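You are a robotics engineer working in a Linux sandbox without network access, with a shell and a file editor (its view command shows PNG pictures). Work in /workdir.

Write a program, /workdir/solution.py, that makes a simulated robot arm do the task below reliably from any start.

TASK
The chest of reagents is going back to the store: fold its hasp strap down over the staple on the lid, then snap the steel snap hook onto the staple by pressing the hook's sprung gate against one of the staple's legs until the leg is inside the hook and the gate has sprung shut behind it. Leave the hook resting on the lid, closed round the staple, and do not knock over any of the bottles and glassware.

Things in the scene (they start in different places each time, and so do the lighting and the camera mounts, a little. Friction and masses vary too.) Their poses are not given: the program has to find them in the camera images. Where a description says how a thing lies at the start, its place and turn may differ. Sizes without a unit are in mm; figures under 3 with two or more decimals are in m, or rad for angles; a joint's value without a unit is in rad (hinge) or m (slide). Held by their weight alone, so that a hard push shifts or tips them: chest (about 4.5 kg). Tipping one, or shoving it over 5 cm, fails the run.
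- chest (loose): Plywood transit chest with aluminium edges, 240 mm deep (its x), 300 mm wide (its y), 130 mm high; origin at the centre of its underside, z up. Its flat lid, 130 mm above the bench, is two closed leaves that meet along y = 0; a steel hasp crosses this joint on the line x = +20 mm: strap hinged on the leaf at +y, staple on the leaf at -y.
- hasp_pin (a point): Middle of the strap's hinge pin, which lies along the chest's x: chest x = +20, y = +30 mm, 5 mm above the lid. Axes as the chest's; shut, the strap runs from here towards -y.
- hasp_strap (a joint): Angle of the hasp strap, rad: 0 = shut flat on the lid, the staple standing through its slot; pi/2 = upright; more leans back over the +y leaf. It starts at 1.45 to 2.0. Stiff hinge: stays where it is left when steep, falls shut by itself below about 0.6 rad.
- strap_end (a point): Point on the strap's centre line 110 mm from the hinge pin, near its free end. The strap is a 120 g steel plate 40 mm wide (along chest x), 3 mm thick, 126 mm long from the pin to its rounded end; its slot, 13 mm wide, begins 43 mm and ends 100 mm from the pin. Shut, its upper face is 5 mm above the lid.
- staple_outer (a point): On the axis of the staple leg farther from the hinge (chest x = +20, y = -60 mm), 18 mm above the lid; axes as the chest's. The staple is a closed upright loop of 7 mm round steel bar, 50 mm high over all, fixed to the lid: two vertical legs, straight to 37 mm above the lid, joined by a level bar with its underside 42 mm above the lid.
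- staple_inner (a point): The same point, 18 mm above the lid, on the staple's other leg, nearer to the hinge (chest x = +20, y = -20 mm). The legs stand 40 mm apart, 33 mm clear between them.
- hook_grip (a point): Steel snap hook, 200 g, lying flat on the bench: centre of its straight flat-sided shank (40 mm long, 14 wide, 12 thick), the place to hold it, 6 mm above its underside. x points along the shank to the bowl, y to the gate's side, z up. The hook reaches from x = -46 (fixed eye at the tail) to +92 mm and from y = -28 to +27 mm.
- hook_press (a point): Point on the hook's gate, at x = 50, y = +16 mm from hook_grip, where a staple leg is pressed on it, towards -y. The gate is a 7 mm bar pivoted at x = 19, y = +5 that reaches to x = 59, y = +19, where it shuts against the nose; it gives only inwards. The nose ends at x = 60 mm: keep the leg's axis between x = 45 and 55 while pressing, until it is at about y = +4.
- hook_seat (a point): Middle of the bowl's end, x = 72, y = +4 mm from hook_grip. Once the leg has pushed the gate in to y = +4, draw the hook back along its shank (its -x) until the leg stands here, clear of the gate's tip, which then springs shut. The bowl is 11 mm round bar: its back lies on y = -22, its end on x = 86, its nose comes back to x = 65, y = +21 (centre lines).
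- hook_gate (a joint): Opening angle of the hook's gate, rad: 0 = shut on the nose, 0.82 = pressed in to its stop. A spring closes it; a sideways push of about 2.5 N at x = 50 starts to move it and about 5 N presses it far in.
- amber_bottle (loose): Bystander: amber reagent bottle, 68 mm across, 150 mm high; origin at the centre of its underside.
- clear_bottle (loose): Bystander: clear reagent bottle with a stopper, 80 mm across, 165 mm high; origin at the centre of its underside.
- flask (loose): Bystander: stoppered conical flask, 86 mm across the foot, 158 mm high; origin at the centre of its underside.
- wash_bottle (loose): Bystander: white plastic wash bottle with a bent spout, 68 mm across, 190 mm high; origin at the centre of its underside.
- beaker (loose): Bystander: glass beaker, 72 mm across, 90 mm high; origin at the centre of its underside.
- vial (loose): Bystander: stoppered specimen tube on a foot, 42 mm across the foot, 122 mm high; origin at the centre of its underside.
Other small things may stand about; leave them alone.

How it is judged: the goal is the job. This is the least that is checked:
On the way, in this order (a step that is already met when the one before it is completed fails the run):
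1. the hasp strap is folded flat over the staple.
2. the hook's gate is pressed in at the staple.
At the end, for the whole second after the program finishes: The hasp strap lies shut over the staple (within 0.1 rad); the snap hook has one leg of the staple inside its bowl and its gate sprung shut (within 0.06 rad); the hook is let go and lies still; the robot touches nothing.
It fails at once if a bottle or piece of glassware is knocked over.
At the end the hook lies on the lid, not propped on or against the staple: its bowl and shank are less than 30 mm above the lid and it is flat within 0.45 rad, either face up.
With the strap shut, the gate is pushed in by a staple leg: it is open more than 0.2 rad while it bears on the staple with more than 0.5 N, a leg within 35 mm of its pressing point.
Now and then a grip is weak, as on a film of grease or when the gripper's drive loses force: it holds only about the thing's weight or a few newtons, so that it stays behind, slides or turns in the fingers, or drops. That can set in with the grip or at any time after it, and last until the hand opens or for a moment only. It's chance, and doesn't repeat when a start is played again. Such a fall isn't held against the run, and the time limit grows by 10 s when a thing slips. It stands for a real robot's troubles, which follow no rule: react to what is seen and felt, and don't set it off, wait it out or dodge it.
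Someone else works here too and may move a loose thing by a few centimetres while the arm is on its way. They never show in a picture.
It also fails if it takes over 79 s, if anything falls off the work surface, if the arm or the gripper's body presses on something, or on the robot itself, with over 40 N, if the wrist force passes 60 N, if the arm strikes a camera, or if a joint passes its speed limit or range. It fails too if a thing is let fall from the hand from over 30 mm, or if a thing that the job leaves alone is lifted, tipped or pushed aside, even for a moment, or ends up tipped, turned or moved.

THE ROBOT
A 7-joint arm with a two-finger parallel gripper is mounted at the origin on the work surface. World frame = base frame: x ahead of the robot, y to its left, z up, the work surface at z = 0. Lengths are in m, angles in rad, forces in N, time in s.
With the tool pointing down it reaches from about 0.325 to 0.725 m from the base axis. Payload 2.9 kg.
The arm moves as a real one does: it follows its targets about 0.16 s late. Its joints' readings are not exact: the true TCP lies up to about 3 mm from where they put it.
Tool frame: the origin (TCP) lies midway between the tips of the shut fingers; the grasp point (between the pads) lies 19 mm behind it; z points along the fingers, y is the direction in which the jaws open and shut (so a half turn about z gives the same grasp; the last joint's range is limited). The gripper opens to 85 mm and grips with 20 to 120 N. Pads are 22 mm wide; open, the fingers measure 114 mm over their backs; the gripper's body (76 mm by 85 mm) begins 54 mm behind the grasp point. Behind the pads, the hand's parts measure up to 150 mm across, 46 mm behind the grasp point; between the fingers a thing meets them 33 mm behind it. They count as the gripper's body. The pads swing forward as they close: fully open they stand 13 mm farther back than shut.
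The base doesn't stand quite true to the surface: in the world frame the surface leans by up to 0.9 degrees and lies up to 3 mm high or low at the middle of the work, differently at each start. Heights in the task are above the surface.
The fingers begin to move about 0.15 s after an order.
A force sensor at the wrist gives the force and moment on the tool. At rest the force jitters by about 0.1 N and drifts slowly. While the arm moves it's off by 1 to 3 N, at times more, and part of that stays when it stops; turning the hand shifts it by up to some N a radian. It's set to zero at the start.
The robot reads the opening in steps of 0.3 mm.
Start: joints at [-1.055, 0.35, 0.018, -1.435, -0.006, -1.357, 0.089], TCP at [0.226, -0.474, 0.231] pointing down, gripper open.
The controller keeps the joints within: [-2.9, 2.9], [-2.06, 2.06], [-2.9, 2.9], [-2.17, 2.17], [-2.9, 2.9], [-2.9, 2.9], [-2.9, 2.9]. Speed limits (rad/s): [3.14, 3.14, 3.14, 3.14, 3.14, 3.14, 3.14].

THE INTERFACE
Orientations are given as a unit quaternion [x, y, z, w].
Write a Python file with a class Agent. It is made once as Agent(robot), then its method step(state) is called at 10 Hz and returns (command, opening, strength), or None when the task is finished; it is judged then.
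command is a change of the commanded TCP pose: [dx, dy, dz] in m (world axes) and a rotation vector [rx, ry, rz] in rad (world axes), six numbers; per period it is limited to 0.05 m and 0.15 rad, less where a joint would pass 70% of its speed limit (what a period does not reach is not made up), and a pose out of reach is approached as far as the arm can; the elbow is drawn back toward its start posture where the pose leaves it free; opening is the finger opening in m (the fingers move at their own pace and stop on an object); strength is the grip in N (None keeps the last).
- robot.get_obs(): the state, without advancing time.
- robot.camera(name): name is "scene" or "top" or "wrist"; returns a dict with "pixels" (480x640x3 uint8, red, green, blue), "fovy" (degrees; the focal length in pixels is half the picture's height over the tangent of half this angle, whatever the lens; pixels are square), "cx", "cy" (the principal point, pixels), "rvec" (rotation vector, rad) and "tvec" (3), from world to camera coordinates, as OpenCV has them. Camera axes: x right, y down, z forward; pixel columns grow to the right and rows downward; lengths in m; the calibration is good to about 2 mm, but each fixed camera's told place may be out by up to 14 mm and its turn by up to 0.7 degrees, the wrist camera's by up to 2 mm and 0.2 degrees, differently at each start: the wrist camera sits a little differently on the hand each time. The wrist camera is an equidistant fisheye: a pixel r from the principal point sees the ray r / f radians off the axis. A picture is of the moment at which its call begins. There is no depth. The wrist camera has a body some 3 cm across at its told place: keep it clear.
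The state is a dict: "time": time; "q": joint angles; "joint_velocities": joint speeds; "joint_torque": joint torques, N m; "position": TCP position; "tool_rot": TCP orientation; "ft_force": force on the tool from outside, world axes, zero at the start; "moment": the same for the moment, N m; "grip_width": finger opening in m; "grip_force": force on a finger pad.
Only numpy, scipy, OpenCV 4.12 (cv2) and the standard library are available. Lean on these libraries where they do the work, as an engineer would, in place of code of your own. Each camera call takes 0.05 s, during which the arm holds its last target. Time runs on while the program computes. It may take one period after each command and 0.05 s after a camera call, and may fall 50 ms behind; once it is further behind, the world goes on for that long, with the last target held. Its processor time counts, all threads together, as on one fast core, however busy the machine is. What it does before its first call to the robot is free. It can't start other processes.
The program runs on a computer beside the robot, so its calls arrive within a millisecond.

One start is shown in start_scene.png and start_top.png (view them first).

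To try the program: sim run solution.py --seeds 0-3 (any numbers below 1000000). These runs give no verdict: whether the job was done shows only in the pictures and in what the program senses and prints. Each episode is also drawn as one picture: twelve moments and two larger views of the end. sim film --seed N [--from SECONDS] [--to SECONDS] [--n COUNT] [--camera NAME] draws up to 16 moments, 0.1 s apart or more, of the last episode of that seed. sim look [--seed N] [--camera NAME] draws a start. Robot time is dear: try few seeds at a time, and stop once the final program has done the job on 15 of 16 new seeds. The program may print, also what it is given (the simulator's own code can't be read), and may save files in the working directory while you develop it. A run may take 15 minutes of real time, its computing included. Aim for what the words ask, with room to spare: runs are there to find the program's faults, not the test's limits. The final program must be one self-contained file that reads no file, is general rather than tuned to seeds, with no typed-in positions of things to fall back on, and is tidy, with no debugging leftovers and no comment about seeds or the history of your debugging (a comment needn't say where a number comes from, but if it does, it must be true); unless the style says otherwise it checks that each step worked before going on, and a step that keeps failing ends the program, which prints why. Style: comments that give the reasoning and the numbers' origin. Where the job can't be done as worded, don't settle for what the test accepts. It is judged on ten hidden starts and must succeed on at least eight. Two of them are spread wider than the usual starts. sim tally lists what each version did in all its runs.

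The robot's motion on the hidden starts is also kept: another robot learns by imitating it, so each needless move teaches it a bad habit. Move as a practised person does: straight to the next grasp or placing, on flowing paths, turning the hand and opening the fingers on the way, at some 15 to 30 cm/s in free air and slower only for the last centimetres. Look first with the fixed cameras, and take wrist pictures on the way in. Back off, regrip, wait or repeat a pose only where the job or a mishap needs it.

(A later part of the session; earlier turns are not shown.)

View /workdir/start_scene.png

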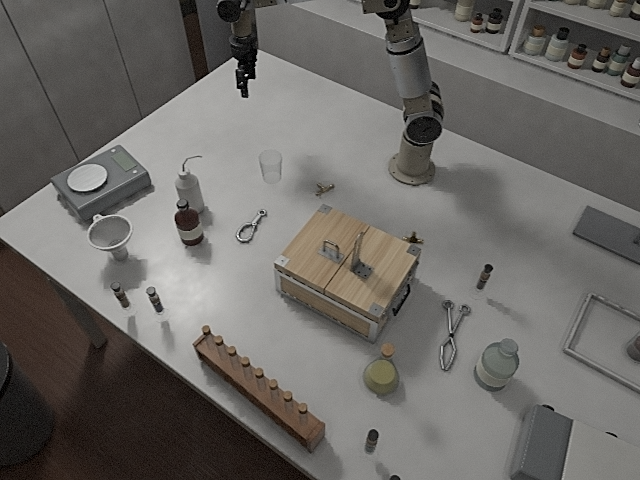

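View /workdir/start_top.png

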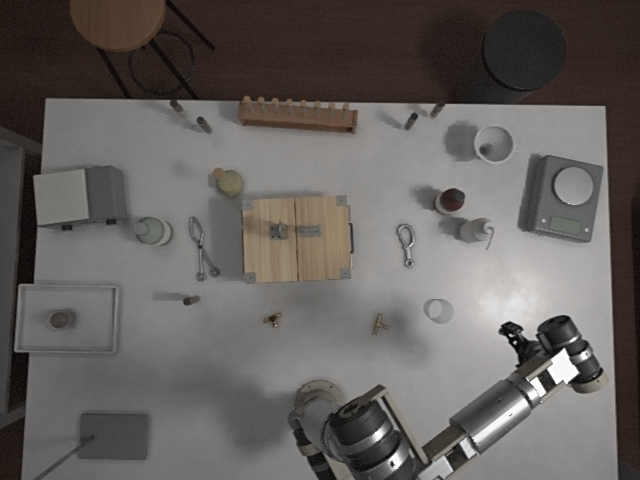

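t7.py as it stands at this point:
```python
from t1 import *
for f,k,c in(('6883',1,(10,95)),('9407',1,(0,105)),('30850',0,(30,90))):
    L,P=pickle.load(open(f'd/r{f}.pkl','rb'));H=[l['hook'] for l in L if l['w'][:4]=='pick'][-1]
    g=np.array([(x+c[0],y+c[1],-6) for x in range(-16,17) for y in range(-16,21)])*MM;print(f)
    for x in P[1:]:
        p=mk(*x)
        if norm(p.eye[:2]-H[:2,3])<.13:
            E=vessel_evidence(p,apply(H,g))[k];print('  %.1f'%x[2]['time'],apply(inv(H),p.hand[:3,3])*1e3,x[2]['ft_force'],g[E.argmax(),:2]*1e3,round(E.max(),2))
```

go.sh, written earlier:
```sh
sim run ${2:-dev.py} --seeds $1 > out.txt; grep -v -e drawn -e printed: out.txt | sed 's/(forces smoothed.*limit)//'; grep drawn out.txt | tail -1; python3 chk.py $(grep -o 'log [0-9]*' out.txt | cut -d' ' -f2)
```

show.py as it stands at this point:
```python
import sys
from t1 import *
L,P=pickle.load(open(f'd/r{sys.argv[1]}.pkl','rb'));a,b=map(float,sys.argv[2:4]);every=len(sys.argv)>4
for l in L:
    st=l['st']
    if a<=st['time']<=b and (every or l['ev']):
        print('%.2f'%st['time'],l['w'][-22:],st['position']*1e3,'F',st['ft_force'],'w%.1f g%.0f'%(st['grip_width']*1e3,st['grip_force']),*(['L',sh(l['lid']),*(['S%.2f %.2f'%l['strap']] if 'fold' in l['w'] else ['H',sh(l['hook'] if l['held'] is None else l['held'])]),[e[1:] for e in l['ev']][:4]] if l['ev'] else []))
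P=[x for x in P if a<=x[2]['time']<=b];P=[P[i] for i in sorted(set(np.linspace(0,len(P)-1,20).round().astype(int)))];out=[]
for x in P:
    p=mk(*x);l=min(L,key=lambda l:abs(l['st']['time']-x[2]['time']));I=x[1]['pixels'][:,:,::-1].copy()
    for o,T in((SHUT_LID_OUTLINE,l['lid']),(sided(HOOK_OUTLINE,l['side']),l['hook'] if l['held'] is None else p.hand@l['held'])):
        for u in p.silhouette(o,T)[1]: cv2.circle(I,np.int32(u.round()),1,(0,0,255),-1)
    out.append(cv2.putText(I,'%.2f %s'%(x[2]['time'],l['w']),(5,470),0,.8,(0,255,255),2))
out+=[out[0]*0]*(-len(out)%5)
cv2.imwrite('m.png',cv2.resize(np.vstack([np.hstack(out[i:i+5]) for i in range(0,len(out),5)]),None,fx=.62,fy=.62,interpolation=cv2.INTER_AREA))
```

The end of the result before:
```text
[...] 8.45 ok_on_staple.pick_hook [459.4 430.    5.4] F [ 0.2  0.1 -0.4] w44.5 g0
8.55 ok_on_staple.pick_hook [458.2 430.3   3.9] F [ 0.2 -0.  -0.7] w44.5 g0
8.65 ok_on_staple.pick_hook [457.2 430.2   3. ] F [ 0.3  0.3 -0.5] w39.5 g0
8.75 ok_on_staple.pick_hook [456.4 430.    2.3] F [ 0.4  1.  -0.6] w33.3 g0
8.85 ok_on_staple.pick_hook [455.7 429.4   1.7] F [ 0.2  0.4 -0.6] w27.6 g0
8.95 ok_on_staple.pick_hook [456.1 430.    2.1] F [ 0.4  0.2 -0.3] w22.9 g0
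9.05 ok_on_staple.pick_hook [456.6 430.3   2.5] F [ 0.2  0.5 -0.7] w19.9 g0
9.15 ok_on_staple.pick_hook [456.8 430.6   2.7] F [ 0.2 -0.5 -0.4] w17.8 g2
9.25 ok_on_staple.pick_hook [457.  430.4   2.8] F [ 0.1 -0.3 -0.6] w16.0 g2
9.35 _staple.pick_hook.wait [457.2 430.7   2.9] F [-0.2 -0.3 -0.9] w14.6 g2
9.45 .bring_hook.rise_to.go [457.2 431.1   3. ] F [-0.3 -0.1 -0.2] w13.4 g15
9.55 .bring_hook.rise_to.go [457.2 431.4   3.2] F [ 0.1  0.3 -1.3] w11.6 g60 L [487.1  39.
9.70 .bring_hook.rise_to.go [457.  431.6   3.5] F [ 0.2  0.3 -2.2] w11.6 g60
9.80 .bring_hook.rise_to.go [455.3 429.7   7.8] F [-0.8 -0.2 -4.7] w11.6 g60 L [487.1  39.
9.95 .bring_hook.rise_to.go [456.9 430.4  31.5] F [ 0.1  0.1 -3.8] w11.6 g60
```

```bash
cd /workdir; sed -i "s/in((.6883.*:$/in(('24020',0,(45,92)),):/" t7.py; python3 t7.py
cat > tam.sh <<'E'
# seed, condition, opening, periods
cp dev.py dev2.py; cat >> dev2.py <<X
def _tamper(s,c):
    z=s.state['position'][2];w=s.where()
    if not hasattr(s,'n') and s.held is not None and ($2): s.n=$4;print('tamper',round(s.now,2))
    if getattr(s,'n',0)>0: s.n-=1;return c[0],max(c[1],$3),20
    return c
Agent.tamper=_tamper
X
sh go.sh $1 dev2.py
E
sh tam.sh 4 "z>.08" .025 2; sh tam.sh 5 "apart(s.hand,s.lid)<.2" .025 2;  sh tam.sh 6 "z>.15" .0143 2; sh tam.sh 7 "'snap' in w and s.leg_in_hook()[1]<20" .0146 4;  sh tam.sh 10 "z>.19" .025 2
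```

```text
seed 4: ran (23.16 s, 0.16 s of it while the program computed)
  peaks : {'wrist_N': 4.94, 'joint_speed': 0.34}
    tamper 9.85
    10.1 s, fitting the hook: the grip has lost its force.
    Done: the strap is shut and the hook lies closed round the staple.
    log 21633 cpu max 0.21 grasp [-20.0, 0.0, -0.12, 16.17] leg [73.  3.] z 7
1 run
seed 4 drawn, picture: /workdir/pics/film_40_4.png
21633 kind 0 at [122.2  71.6] moved [ 0. -1.] kind 1 at [127.3  76.6] moved [1. 0.] kind 2 at [132.3  76.5] moved [ 1. -1.] {'fold_': 4, 'pick_': 3, 'bring': 5, 'ease_': 4, 'regai': 1, 'snap_': 6, 'let_g': 2, 'withd': 1, '': 1}
seed 5: ran (21.57 s, 0.17 s of it while the program computed)
  peaks : {'wrist_N': 13.81, 'joint_speed': 0.34}
    tamper 12.65
    12.9 s, fitting the hook: the grip has lost its force.
    Done: the strap is shut and the hook lies closed round the staple.
    log 9596 cpu max 0.26 grasp [0.0, 0.0, 0.0, 50.08] leg [71.  5.] z 7
1 run
seed 5 drawn, picture: /workdir/pics/film_41_5.png
9596 kind 0 at [126.1 -90.9] moved [0. 0.] {'fold_': 3, 'pick_': 3, 'bring': 14, 'ease_': 2, 'regai': 1, 'snap_': 5, 'let_g': 1, 'withd': 1, '': 1}
seed 6: ran (16.09 s, 1.24 s of it while the program computed)
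  peaks : {'wrist_N': 7.08, 'joint_speed': 0.31}
    tamper 9.31
    9.6 s, fitting the hook: the grip has lost its force.
    12.1 s, fitting the hook: there is no room for the hand beside the hook.
    12.4 s, fitting the hook: there is no room for the hand beside the hook.
    12.7 s, fitting the hook: there is no room for the hand beside the hook.
    13.1 s, fitting the hook: there is no room for the hand beside the hook.
    13.4 s, fitting the hook: there is no room for the hand beside the hook.
    13.8 s, fitting the hook: there is no room for the hand beside the hook.
    14.2 s, fitting the hook: there is no room for the hand beside the hook.
    14.5 s, fitting the hook: there is no room for the hand beside the hook.
    Giving up: fitting the hook failed 9 times.
    log 12923 cpu max 0.30 grasp [-15.0, -0.3, 0.25, -6.43] leg [ -56. -172.] z -119
1 run
seed 6 drawn, picture: /workdir/pics/film_42_6.png
12923 kind 0 at [124.5  91.9] moved [-4. -2.] {'fold_': 4, 'pick_': 3, 'bring': 6, 'ease_': 2, 'regai': 3, '': 1}
seed 7: ran (16.72 s, 0.23 s of it while the program computed)
  peaks : {'wrist_N': 14.6, 'joint_speed': 0.33}
    tamper 12.2
    12.9 s, fitting the hook: the grip has lost its force.
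    Done: the strap is shut and the hook lies closed round the staple.
    log 6572 cpu max 0.34 grasp [0.0, 0.0, 0.0, 48.69] leg [69. -4.] z 7
1 run
seed 7 drawn, picture: /workdir/pics/film_43_7.png
6572 kind 2 at [130.4 -88.4] moved [0. 0.] {'fold_': 4, 'pick_': 3, 'bring': 4, 'snap_': 5, 'ease_': 6, 'regai': 14, 'withd': 2, '': 1}
seed 10: ran (23.28 s, 0.18 s of it while the program computed)
  peaks : {'wrist_N': 6.84, 'joint_speed': 0.47}
    tamper 10.75
    11.0 s, fitting the hook: the grip has lost its force.
    Done: the strap is shut and the hook lies closed round the staple.
    log 13062 cpu max 0.33 grasp [5.0, 0.0, 0.0, 14.34] leg [74.  4.] z 7
1 run
seed 10 drawn, picture: /workdir/pics/film_44_10.png
13062 kind 0 at [ 99.8 110.3] moved [2. 1.] kind 1 at [105.  120.2] moved [0. 2.] {'fold_': 2, 'pick_': 4, 'bring': 5, 'ease_': 6, 'regai': 5, 'snap_': 4, 'let_g': 2, 'withd': 2, '': 1}
Traceback (most recent call last):
  File "/workdir/t7.py", line 3, in <module>
    L,P=pickle.load(open(f'd/r{f}.pkl','rb'));H=[l['hook'] for l in L if l['w'][:4]=='pick'][-1]
                                                ~~~~~~~~~~~~~~~~~~~~~~~~~~~~~~~~~~~~~~~~~~~~^^^^
IndexError: list index out of range
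```

```bash
cd /workdir; sed -i "s/l\['w'\]\[:4\]=='pick'/'pick' in l['w']/" t7.py; python3 t7.py; sed -i "s/x\[2\]\['time'\],l\['w'\])/x[2]['time'],l['w'][-28:])/" show.py; c(){ sed -E 's/ L \[[^]]*\] \[[^]]*\]//' | cut -c1-200; }; python3 show.py 12923 9 12.2 1|c; cp m.png m1.png; python3 show.py 6572 12 16 1|c; cp m.png m2.png;python3 show.py 9596 12.5 19 |c; python3 -c "
import cv2,numpy as np
cv2.imwrite('m1.png',np.vstack([cv2.imread(f) for f in('m1.png','m2.png')]))"
```

View /workdir/m1.png

View /workdir/m.png

```text
24020
  6.2 [  4.3  27.3 218.6] [-0.8 -0.6  0.2] [ 47. 100.] 0.77
  6.5 [ -3.7  -1.2 187.6] [-0.  -0.8 -0.5] [47. 99.] 0.54
  6.7 [ -2.9  -2.8 148.8] [-0.4 -0.3 -0.2] [ 49. 100.] 0.56
  7.0 [-4.7  1.2 99.9] [ 0.2 -0.2 -0.7] [49. 99.] 0.58
  7.2 [ 1.1 -0.2 58.8] [0.8 0.9 0. ] [ 47. 100.] 0.47
  7.5 [-1.6 -0.8 23.4] [-0.3  0.2 -0.4] [ 48. 103.] 0.42
  7.7 [-2.4  0.4  5. ] [ 0.3 -0.1 -0.4] [ 49. 102.] 0.39
  8.6 [-2.8  0.7 -0.2] [-0.2  0.1  3.9] [49. 96.] 0.33
  8.8 [-7.6  2.6  2.6] [-0.5 -0.2 -4.3] [49. 97.] 0.42
  9.1 [-5.   0.8 48.9] [-0.5  0.8 -2.6] [ 47. 101.] 0.45
  9.3 [ -5.    1.1 103.2] [-0.2 -0.1 -2.7] [ 48. 100.] 0.53
  9.6 [ -4.3   2.7 156.9] [ 0.3 -1.1 -0.8] [50. 97.] 0.53
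  9.8 [ -1.7  24.7 192.9] [ 0.7 -2.7  0.3] [48. 99.] 0.63
9.06 ring_hook.move_hook.go [ 500.7 -275.5  108.6] F [ 0.3 -0.5 -1.2] w11.6 g60 H [ 3.5 -0.6  1. ] [-0.4  1.2  0.1] [(4.05, 69)]
9.21 ring_hook.move_hook.go [ 500.9 -275.7  140. ] F [-0.4 -0.9 -2.5] w11.6 g60
9.31 ring_hook.move_hook.go [ 500.7 -274.9  162.7] F [ 0.7 -0.6 -0.7] w11.6 g60 H [ 3.5 -0.4  1.4] [-0.4  1.7 -0. ] [(4.2, 69)]
9.46 ring_hook.move_hook.go [ 499.5 -269.6  188.3] F [-0.7 -1.2 -2.7] w11.6 g60
9.56 persist.ease_off.wait [ 495.6 -254.6  200.2] F [-0.3 -1.5  0.9] w14.3 g0
9.66 persist.ease_off.wait [ 493.8 -231.   205.3] F [-1.4 -0.5  0.9] w14.3 g0
9.76 persist.ease_off.wait [ 494.4 -236.8  203.4] F [-1.5 -0.2  0.6] w8.3 g0
9.86 egain_hook.let_go.wait [ 491.5 -253.   202.4] F [-0.9 -0.5  0.3] w0.0 g0 H [ 504.1 -276.   164.1] [-11.4   2.1   0.1] [(0.09, 64), (0.07, 71), (0.07, 71), (0.17, 73)]
10.01 egain_hook.let_go.wait [ 495.  -252.4  201.3] F [-0.7 -1.7  0.2] w0.0 g0
10.11 egain_hook.let_go.wait [ 496.8 -248.   201.3] F [0.4 3.2 0.4] w5.9 g0
10.21 rsist.regain_hook.wait [ 494.8 -251.8  201.4] F [ 0.  -0.5  1.1] w20.8 g0
10.31 rsist.regain_hook.wait [ 492.  -255.   201.4] F [-0.4 -0.6  0.9] w30.0 g0
10.41 rsist.regain_hook.wait [ 491.3 -254.5  201.9] F [-1.  -0.3  0.7] w30.0 g0
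10.51 e.pick_hook.rise_to.go [ 491.5 -253.3  202.3] F [-0.5  0.2  0.9] w30.0 g0 H [ 470.9 -188.7    9. ] [-22.9  -0.   -0. ] [(2.3, 117), (2.28, 117), (3.47, 117), (3.51, 117)]
10.80 on_staple.pick_hook.go [ 491.7 -252.6  202.7] F [-0.6 -0.   0.9] w30.0 g0 H [ 471.1 -188.7    8.9] [-23.   0.  -0.] [(3.41, 117)]
10.95 on_staple.pick_hook.go [ 491.5 -252.8  203.2] F [-0.5 -0.4  1. ] w43.4 g0
11.05 on_staple.pick_hook.go [ 488.5 -251.5  206.5] F [-1.2  0.1  0.5] w58.2 g0 H [ 471.  -188.8    9.1] [-22.7   0.   -0. ] [(3.54, 115)]
11.20 on_staple.pick_hook.go [ 486.2 -249.9  216.6] F [ 0.6 -0.8  0.2] w65.0 g0
11.30 on_staple.pick_hook.go [ 483.2 -243.5  223. ] F [-0.8 -0.5  1.2] w65.0 g0 H [ 471.1 -188.8    9.1] [-22.9   0.   -0. ] [(3.35, 117)]
11.45 on_staple.pick_hook.go [ 478.6 -231.5  225.6] F [-0.3  0.1  1.1] w65.0 g0
11.55 on_staple.pick_hook.go [ 474.9 -220.8  226.3] F [0.3 1.1 1.3] w65.0 g0 H [ 470.9 -188.9   10.2] [-23.   0.  -0.] [(3.49, 117)]
11.70 on_staple.pick_hook.go [ 468.9 -211.3  225.8] F [ 0.6 -0.1  1.7] w65.0 g0
11.80 on_staple.pick_hook.go [ 467.4 -206.3  220.2] F [ 0.4 -0.2  1.4] w65.0 g0 H [ 470.5 -189.2    9.6] [-22.9   0.   -0. ] [(3.4, 117)]
11.95 on_staple.pick_hook.go [ 466.  -201.7  204.4] F [-0.4 -0.7  2. ] w65.0 g0
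12.05 persist.ease_off.wait [ 465.3 -200.9  185.1] F [-0.8 -0.3  0.8] w65.0 g0 H [ 470.4 -189.4    9.6] [-23.   0.   0.] [(3.65, 117)]
12.20 persist.ease_off.wait [ 463.7 -200.8  166.3] F [-1.4  0.7 -0.9] w65.0 g0
12.05 snap_hook.move_hook.go [375.8 -33.6 144.3] F [-0.7 -2.  -1.5] w11.9 g60 H [5.3 0.9 2.1] [-1.1  1.   0.1] [(0.95, 126), (4.06, 71), (4.63, 14)]
12.20 snap_hook.move_hook.go [377.6 -29.7 144. ] F [-2.1 -2.7 -1.5] w11.9 g60 H [5.5 0.8 2. ] [-1.4  1.7  0. ] [(0.91, 128), (4.14, 71), (1.1, 14)]
12.35 snap_hook.move_hook.go [380.9 -23.6 144.4] F [-2.7 -3.2 -1.7] w11.9 g60 H [5.1 0.6 1.3] [-1.1  0.1  0.1] [(0.92, 130), (3.71, 71), (0.72, 14)]
12.50 snap_hook.move_hook.go [383.1 -19.  144.5] F [-3.2 -3.2 -1. ] w14.6 g7 H [5.1 0.  0.7] [-3.8  0.5  0. ] [(0.92, 131), (3.81, 71), (0.56, 14)]
12.65 snap_hook.move_hook.go [381.9 -15.1 145.5] F [-2.2 -2.6 -1.3] w14.6 g8 H [5.1 0.3 2. ] [-4.2  2.8 -0.2] [(0.91, 132), (3.65, 70), (0.46, 14)]
12.80 snap_hook.move_hook.go [377.  -11.9 145.7] F [-1.7 -2.9 -1.2] w14.6 g7 H [4.9 0.2 1. ] [-4.   1.9 -0.1] [(0.87, 131), (3.47, 70), (0.61, 14)]
12.95 persist.ease_off.wait [371.3  -8.4 145.4] F [-6.2  0.3 -1. ] w14.6 g5
13.05 persist.ease_off.wait [371.7  -4.4 145.9] F [-0.6 -0.7 -0.3] w10.4 g59
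13.15 persist.ease_off.wait [371.6  -1.7 145.9] F [-0.5 -0.2  0.9] w10.1 g59
13.25 ain_hook.put_hook_down [370.3  -5.  145.7] F [-0.5  0.2  0.1] w10.1 g59 H [376.4  -6.3 146.4] [-30.1   5.2   1.4] [(3.07, 71)]
13.40 ain_hook.put_hook_down [370.9  -6.  145.9] F [-0.7  0.   0.3] w10.1 g59
13.50 _hook_down.arrive.wait [371.   -5.9 145.7] F [-0.2  0.4  0.4] w10.1 g59
13.60 _hook_down.arrive.wait [371.   -6.1 145.7] F [-0.4  0.1  0.6] w10.1 g59
13.70 _hook_down.arrive.wait [372.7  -6.  145.3] F [-0.2 -0.   1. ] w10.1 g59
13.80 _hook_down.arrive.wait [372.1  -6.1 142.6] F [-0.8  0.6  2.8] w10.1 g59
13.90 egain_hook.let_go.wait [371.7  -6.1 140.8] F [-1.9  0.1  9.1] w10.1 g60
14.00 egain_hook.let_go.wait [371.8  -6.1 140.5] F [-3.2  0.4 14. ] w10.1 g61
14.10 rsist.regain_hook.wait [372.1  -5.9 139.7] F [ 0.  -0.7  0.6] w16.0 g0
14.20 rsist.regain_hook.wait [370.6  -5.9 138.5] F [-0.6 -0.5  0.6] w29.4 g0
14.30 rsist.regain_hook.wait [370.3  -5.6 138.1] F [-0.9 -0.5  0.6] w30.0 g0
14.40 le.withdraw.rise_to.go [370.3  -5.2 137.9] F [-0.6 -0.3  0.7] w30.0 g0 H [377.5  -7.9 134.2] [-31.3  -4.   -0.4] [(0.91, 123), (3.15, 87), (0.55, 110), (0.44, 111)]
14.78 le.withdraw.rise_to.go [370.1  -4.6 137.7] F [-0.8 -0.2  0.6] w30.0 g0 H [377.   -8.1 134.3] [-30.9  -3.6  -0.8] [(0.91, 123), (3.13, 86), (3.82, 14)]
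14.93 e.withdraw.arrive.wait [369.9  -5.  137.8] F [-0.3 -0.1  1.1] w30.0 g0
15.03 e.withdraw.arrive.wait [366.8  -5.3 142.7] F [-1.5 -0.2 -0.5] w30.0 g0 H [377.2  -7.5 134.3] [-31.7  -3.4  -1.2] [(0.91, 125), (3.08, 89), (3.8, 14)]
15.18 e.withdraw.arrive.wait [368.5  -5.  160.2] F [-0.2  0.3 -0.4] w30.0 g0
15.28 e.withdraw.arrive.wait [369.2  -4.9 173.3] F [-0.2 -0.4  1.1] w30.0 g0 H [377.2  -7.2 134.4] [-31.4  -3.5  -0.4] [(0.93, 151), (3.25, 93), (3.65, 14)]
15.43  [369.6  -4.8 184.3] F [-0.7  0.1  0.7] w30.0 g0
12.50 ring_hook.move_hook.go [513.4 -81.1 201.8] F [ 0.3 -0.3 -2.2] w12.2 g59 H [ 2.6 -0.2  3.2] [-0.4  0.3 -0.1] [(1.0, 126), (4.35, 69)]
12.75 ring_hook.move_hook.go [531.7 -19.5 201.1] F [ 0.7 -0.4 -1.9] w12.2 g59 H [ 2.6 -0.4  3.4] [-0.1  0.4  0. ] [(0.92, 151), (4.24, 69)]
13.30 egain_hook.let_go.wait [543.7  14.7 196.5] F [ 0.1 -0.4 -0.1] w0.0 g0 H [534.2 -19.2 204.5] [15.  -0.8  0.5] [(0.83, 68), (0.64, 64), (0.92, 72), (0.74, 71)]
14.05 e.pick_hook.rise_to.go [543.6  15.  197.7] F [ 0.3 -0.4 -0. ] w30.0 g0 H [541.5  32.7 133.5] [21.  -0.4  1.6] [(0.95, 162), (0.66, 45), (0.4, 41), (0.6, 42)]
14.37 on_staple.pick_hook.go [543.6  14.8 196.9] F [ 0.2 -0.4 -0.1] w30.0 g0 H [541.6  32.8 133.4] [21.  -0.5  0.5] [(4.0, 96), (2.85, 14)]
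14.62 on_staple.pick_hook.go [543.   15.7 202. ] F [ 0.4 -0.4  0. ] w27.9 g0 H [541.7  32.9 133.3] [20.9 -0.4  0.4] [(3.9, 97), (2.79, 14)]
14.87 on_staple.pick_hook.go [541.9  26.9 209.2] F [ 0.5 -0.6  1.6] w27.9 g0 H [541.5  32.6 133.1] [21.3 -1.4  3.2] [(4.0, 97), (3.27, 14)]
15.12 .pick_hook.arrive.wait [540.1  33.4 180.2] F [-0.2 -0.1 -0.4] w27.9 g0 H [541.3  32.5 133.2] [20.9 -0.8  2.7] [(3.99, 91), (3.01, 14)]
15.37 .pick_hook.arrive.wait [539.6  32.4 150.9] F [ 0.4 -0.3 -0.3] w27.9 g0 H [540.9  32.2 133.1] [20.6 -0.5  2.7] [(3.96, 86), (3.33, 14)]
15.62 ok_on_staple.pick_hook [538.9  30.8 135.6] F [ 0.1 -0.2 -0.6] w27.9 g0 H [540.7  32.2 133.1] [20.6 -0.8  2.6] [(3.97, 83), (3.05, 14)]
16.47 ring_hook.move_hook.go [537.2  31.3 131.2] F [-0.4 -0.7  2. ] w12.2 g59 H [ 3.2 -0.5  0.4] [ 0.4 -1.9  0.1] [(0.94, 112), (3.96, 69)]
16.72 snap_hook.move_hook.go [537.5  31.8 134. ] F [-0.1 -0.3 -2.4] w12.2 g58 H [ 3.4 -0.3  0.8] [-0.1 -0.2  0.1] [(0.92, 114), (3.9, 69)]
16.87 snap_hook.move_hook.go [538.6  32.1 139.6] F [-0.6 -0.5 -2. ] w12.2 g58 H [ 3.5 -0.1  1.8] [-0.1  0.5  0.1] [(0.93, 120), (3.57, 69), (2.05, 14)]
17.02 snap_hook.move_hook.go [542.4  32.8 142.8] F [ 0.3 -0.3 -1.5] w12.2 g58 H [ 3.3 -0.4  0.8] [ 0.  -0.2  0.1] [(0.93, 122), (3.5, 69), (2.06, 14)]
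17.17 snap_hook.move_hook.go [543.6  36.7 143.2] F [-0.5 -0.8 -1.9] w12.2 g58 H [ 3.5 -0.5  0.2] [ 0.2 -0.8  0. ] [(0.94, 123), (3.58, 69), (1.79, 14)]
17.32 snap_hook.move_hook.go [545.8  44.1 142.3] F [-0.3 -0.6 -1.7] w12.2 g58 H [ 3.9 -0.1  0.7] [-0.6  1.3  0.1] [(0.94, 125), (3.8, 69), (1.91, 14)]
17.47 snap_hook.move_hook.go [542.   50.8 143.1] F [ 0.1 -0.7 -2.4] w12.2 g58 H [ 3.3 -0.4  0.4] [-0.1  0.   0.1] [(0.92, 126), (3.47, 69), (1.96, 14)]
17.62 snap_hook.move_hook.go [541.2  54.  144.3] F [ 2.  -1.8 -2.2] w12.2 g58 H [4.6 0.2 1.7] [-1.3  2.  -0.1] [(0.92, 130), (3.49, 69), (1.45, 14)]
17.77 snap_hook.move_hook.go [538.3  51.2 144.8] F [ 1.5 -3.5 -2.5] w12.2 g58 H [4.2 0.6 1.4] [-1.4  0.2 -0. ] [(0.91, 129), (3.43, 69), (2.23, 14)]
17.92 snap_hook.move_hook.go [535.2  58.5 144.4] F [ 1.9 -3.7 -2. ] w12.2 g59 H [ 4.  -0.8 -0. ] [-0.2 -0.3  0.1] [(0.88, 132), (3.21, 69), (0.71, 14)]
18.07 snap_hook.move_hook.go [532.   62.4 144.2] F [ 2.2 -3.6 -2.1] w12.2 g59 H [ 4.2 -0.8  0.8] [-0.4  0.9  0.1] [(0.86, 131), (2.95, 69), (0.96, 14)]
18.22 snap_hook.move_hook.go [527.2  63.4 144. ] F [ 1.  -3.8 -2. ] w12.2 g59 H [ 3.3 -0.4  1.4] [-0.1 -0.1  0. ] [(0.85, 131), (3.26, 69), (0.32, 14)]
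18.37 snap_hook.move_hook.go [523.3  62.9 144.1] F [ 1.1 -3.  -1.9] w12.2 g59 H [ 3.3 -0.3  1.1] [-0.1 -0.6 -0. ] [(0.88, 132), (3.34, 69), (0.21, 14)]
18.52 .snap_hook.arrive.wait [516.2  62.2 143.6] F [ 1.  -4.4 -2.5] w12.2 g58 H [ 3.4 -0.5  1.3] [0.6 0.  0. ] [(0.91, 131), (2.98, 69), (1.91, 14)]
18.67 .snap_hook.arrive.wait [513.1  72.1 143. ] F [-1.5  3.4 -2.2] w12.2 g58 H [ 3.7 -0.4  0.6] [ 0.5 -0.8  0.1] [(0.87, 147), (3.04, 69), (2.53, 14)]
18.82 .snap_hook.arrive.wait [512.4  65.1 141.9] F [ 0.5 -0.3 -1.8] w12.2 g58 H [ 4.1 -0.6  0.7] [ 1.1 -1.9  0.1] [(0.89, 131), (2.63, 69), (2.35, 14)]
18.97 .snap_hook.arrive.wait [511.9  61.8 138. ] F [ 0.2 -0.2 -2. ] w12.2 g58 H [ 3.4 -0.6  1.4] [ 1.1 -1.1  0.1] [(0.92, 124), (2.94, 69), (2.67, 14)]
```

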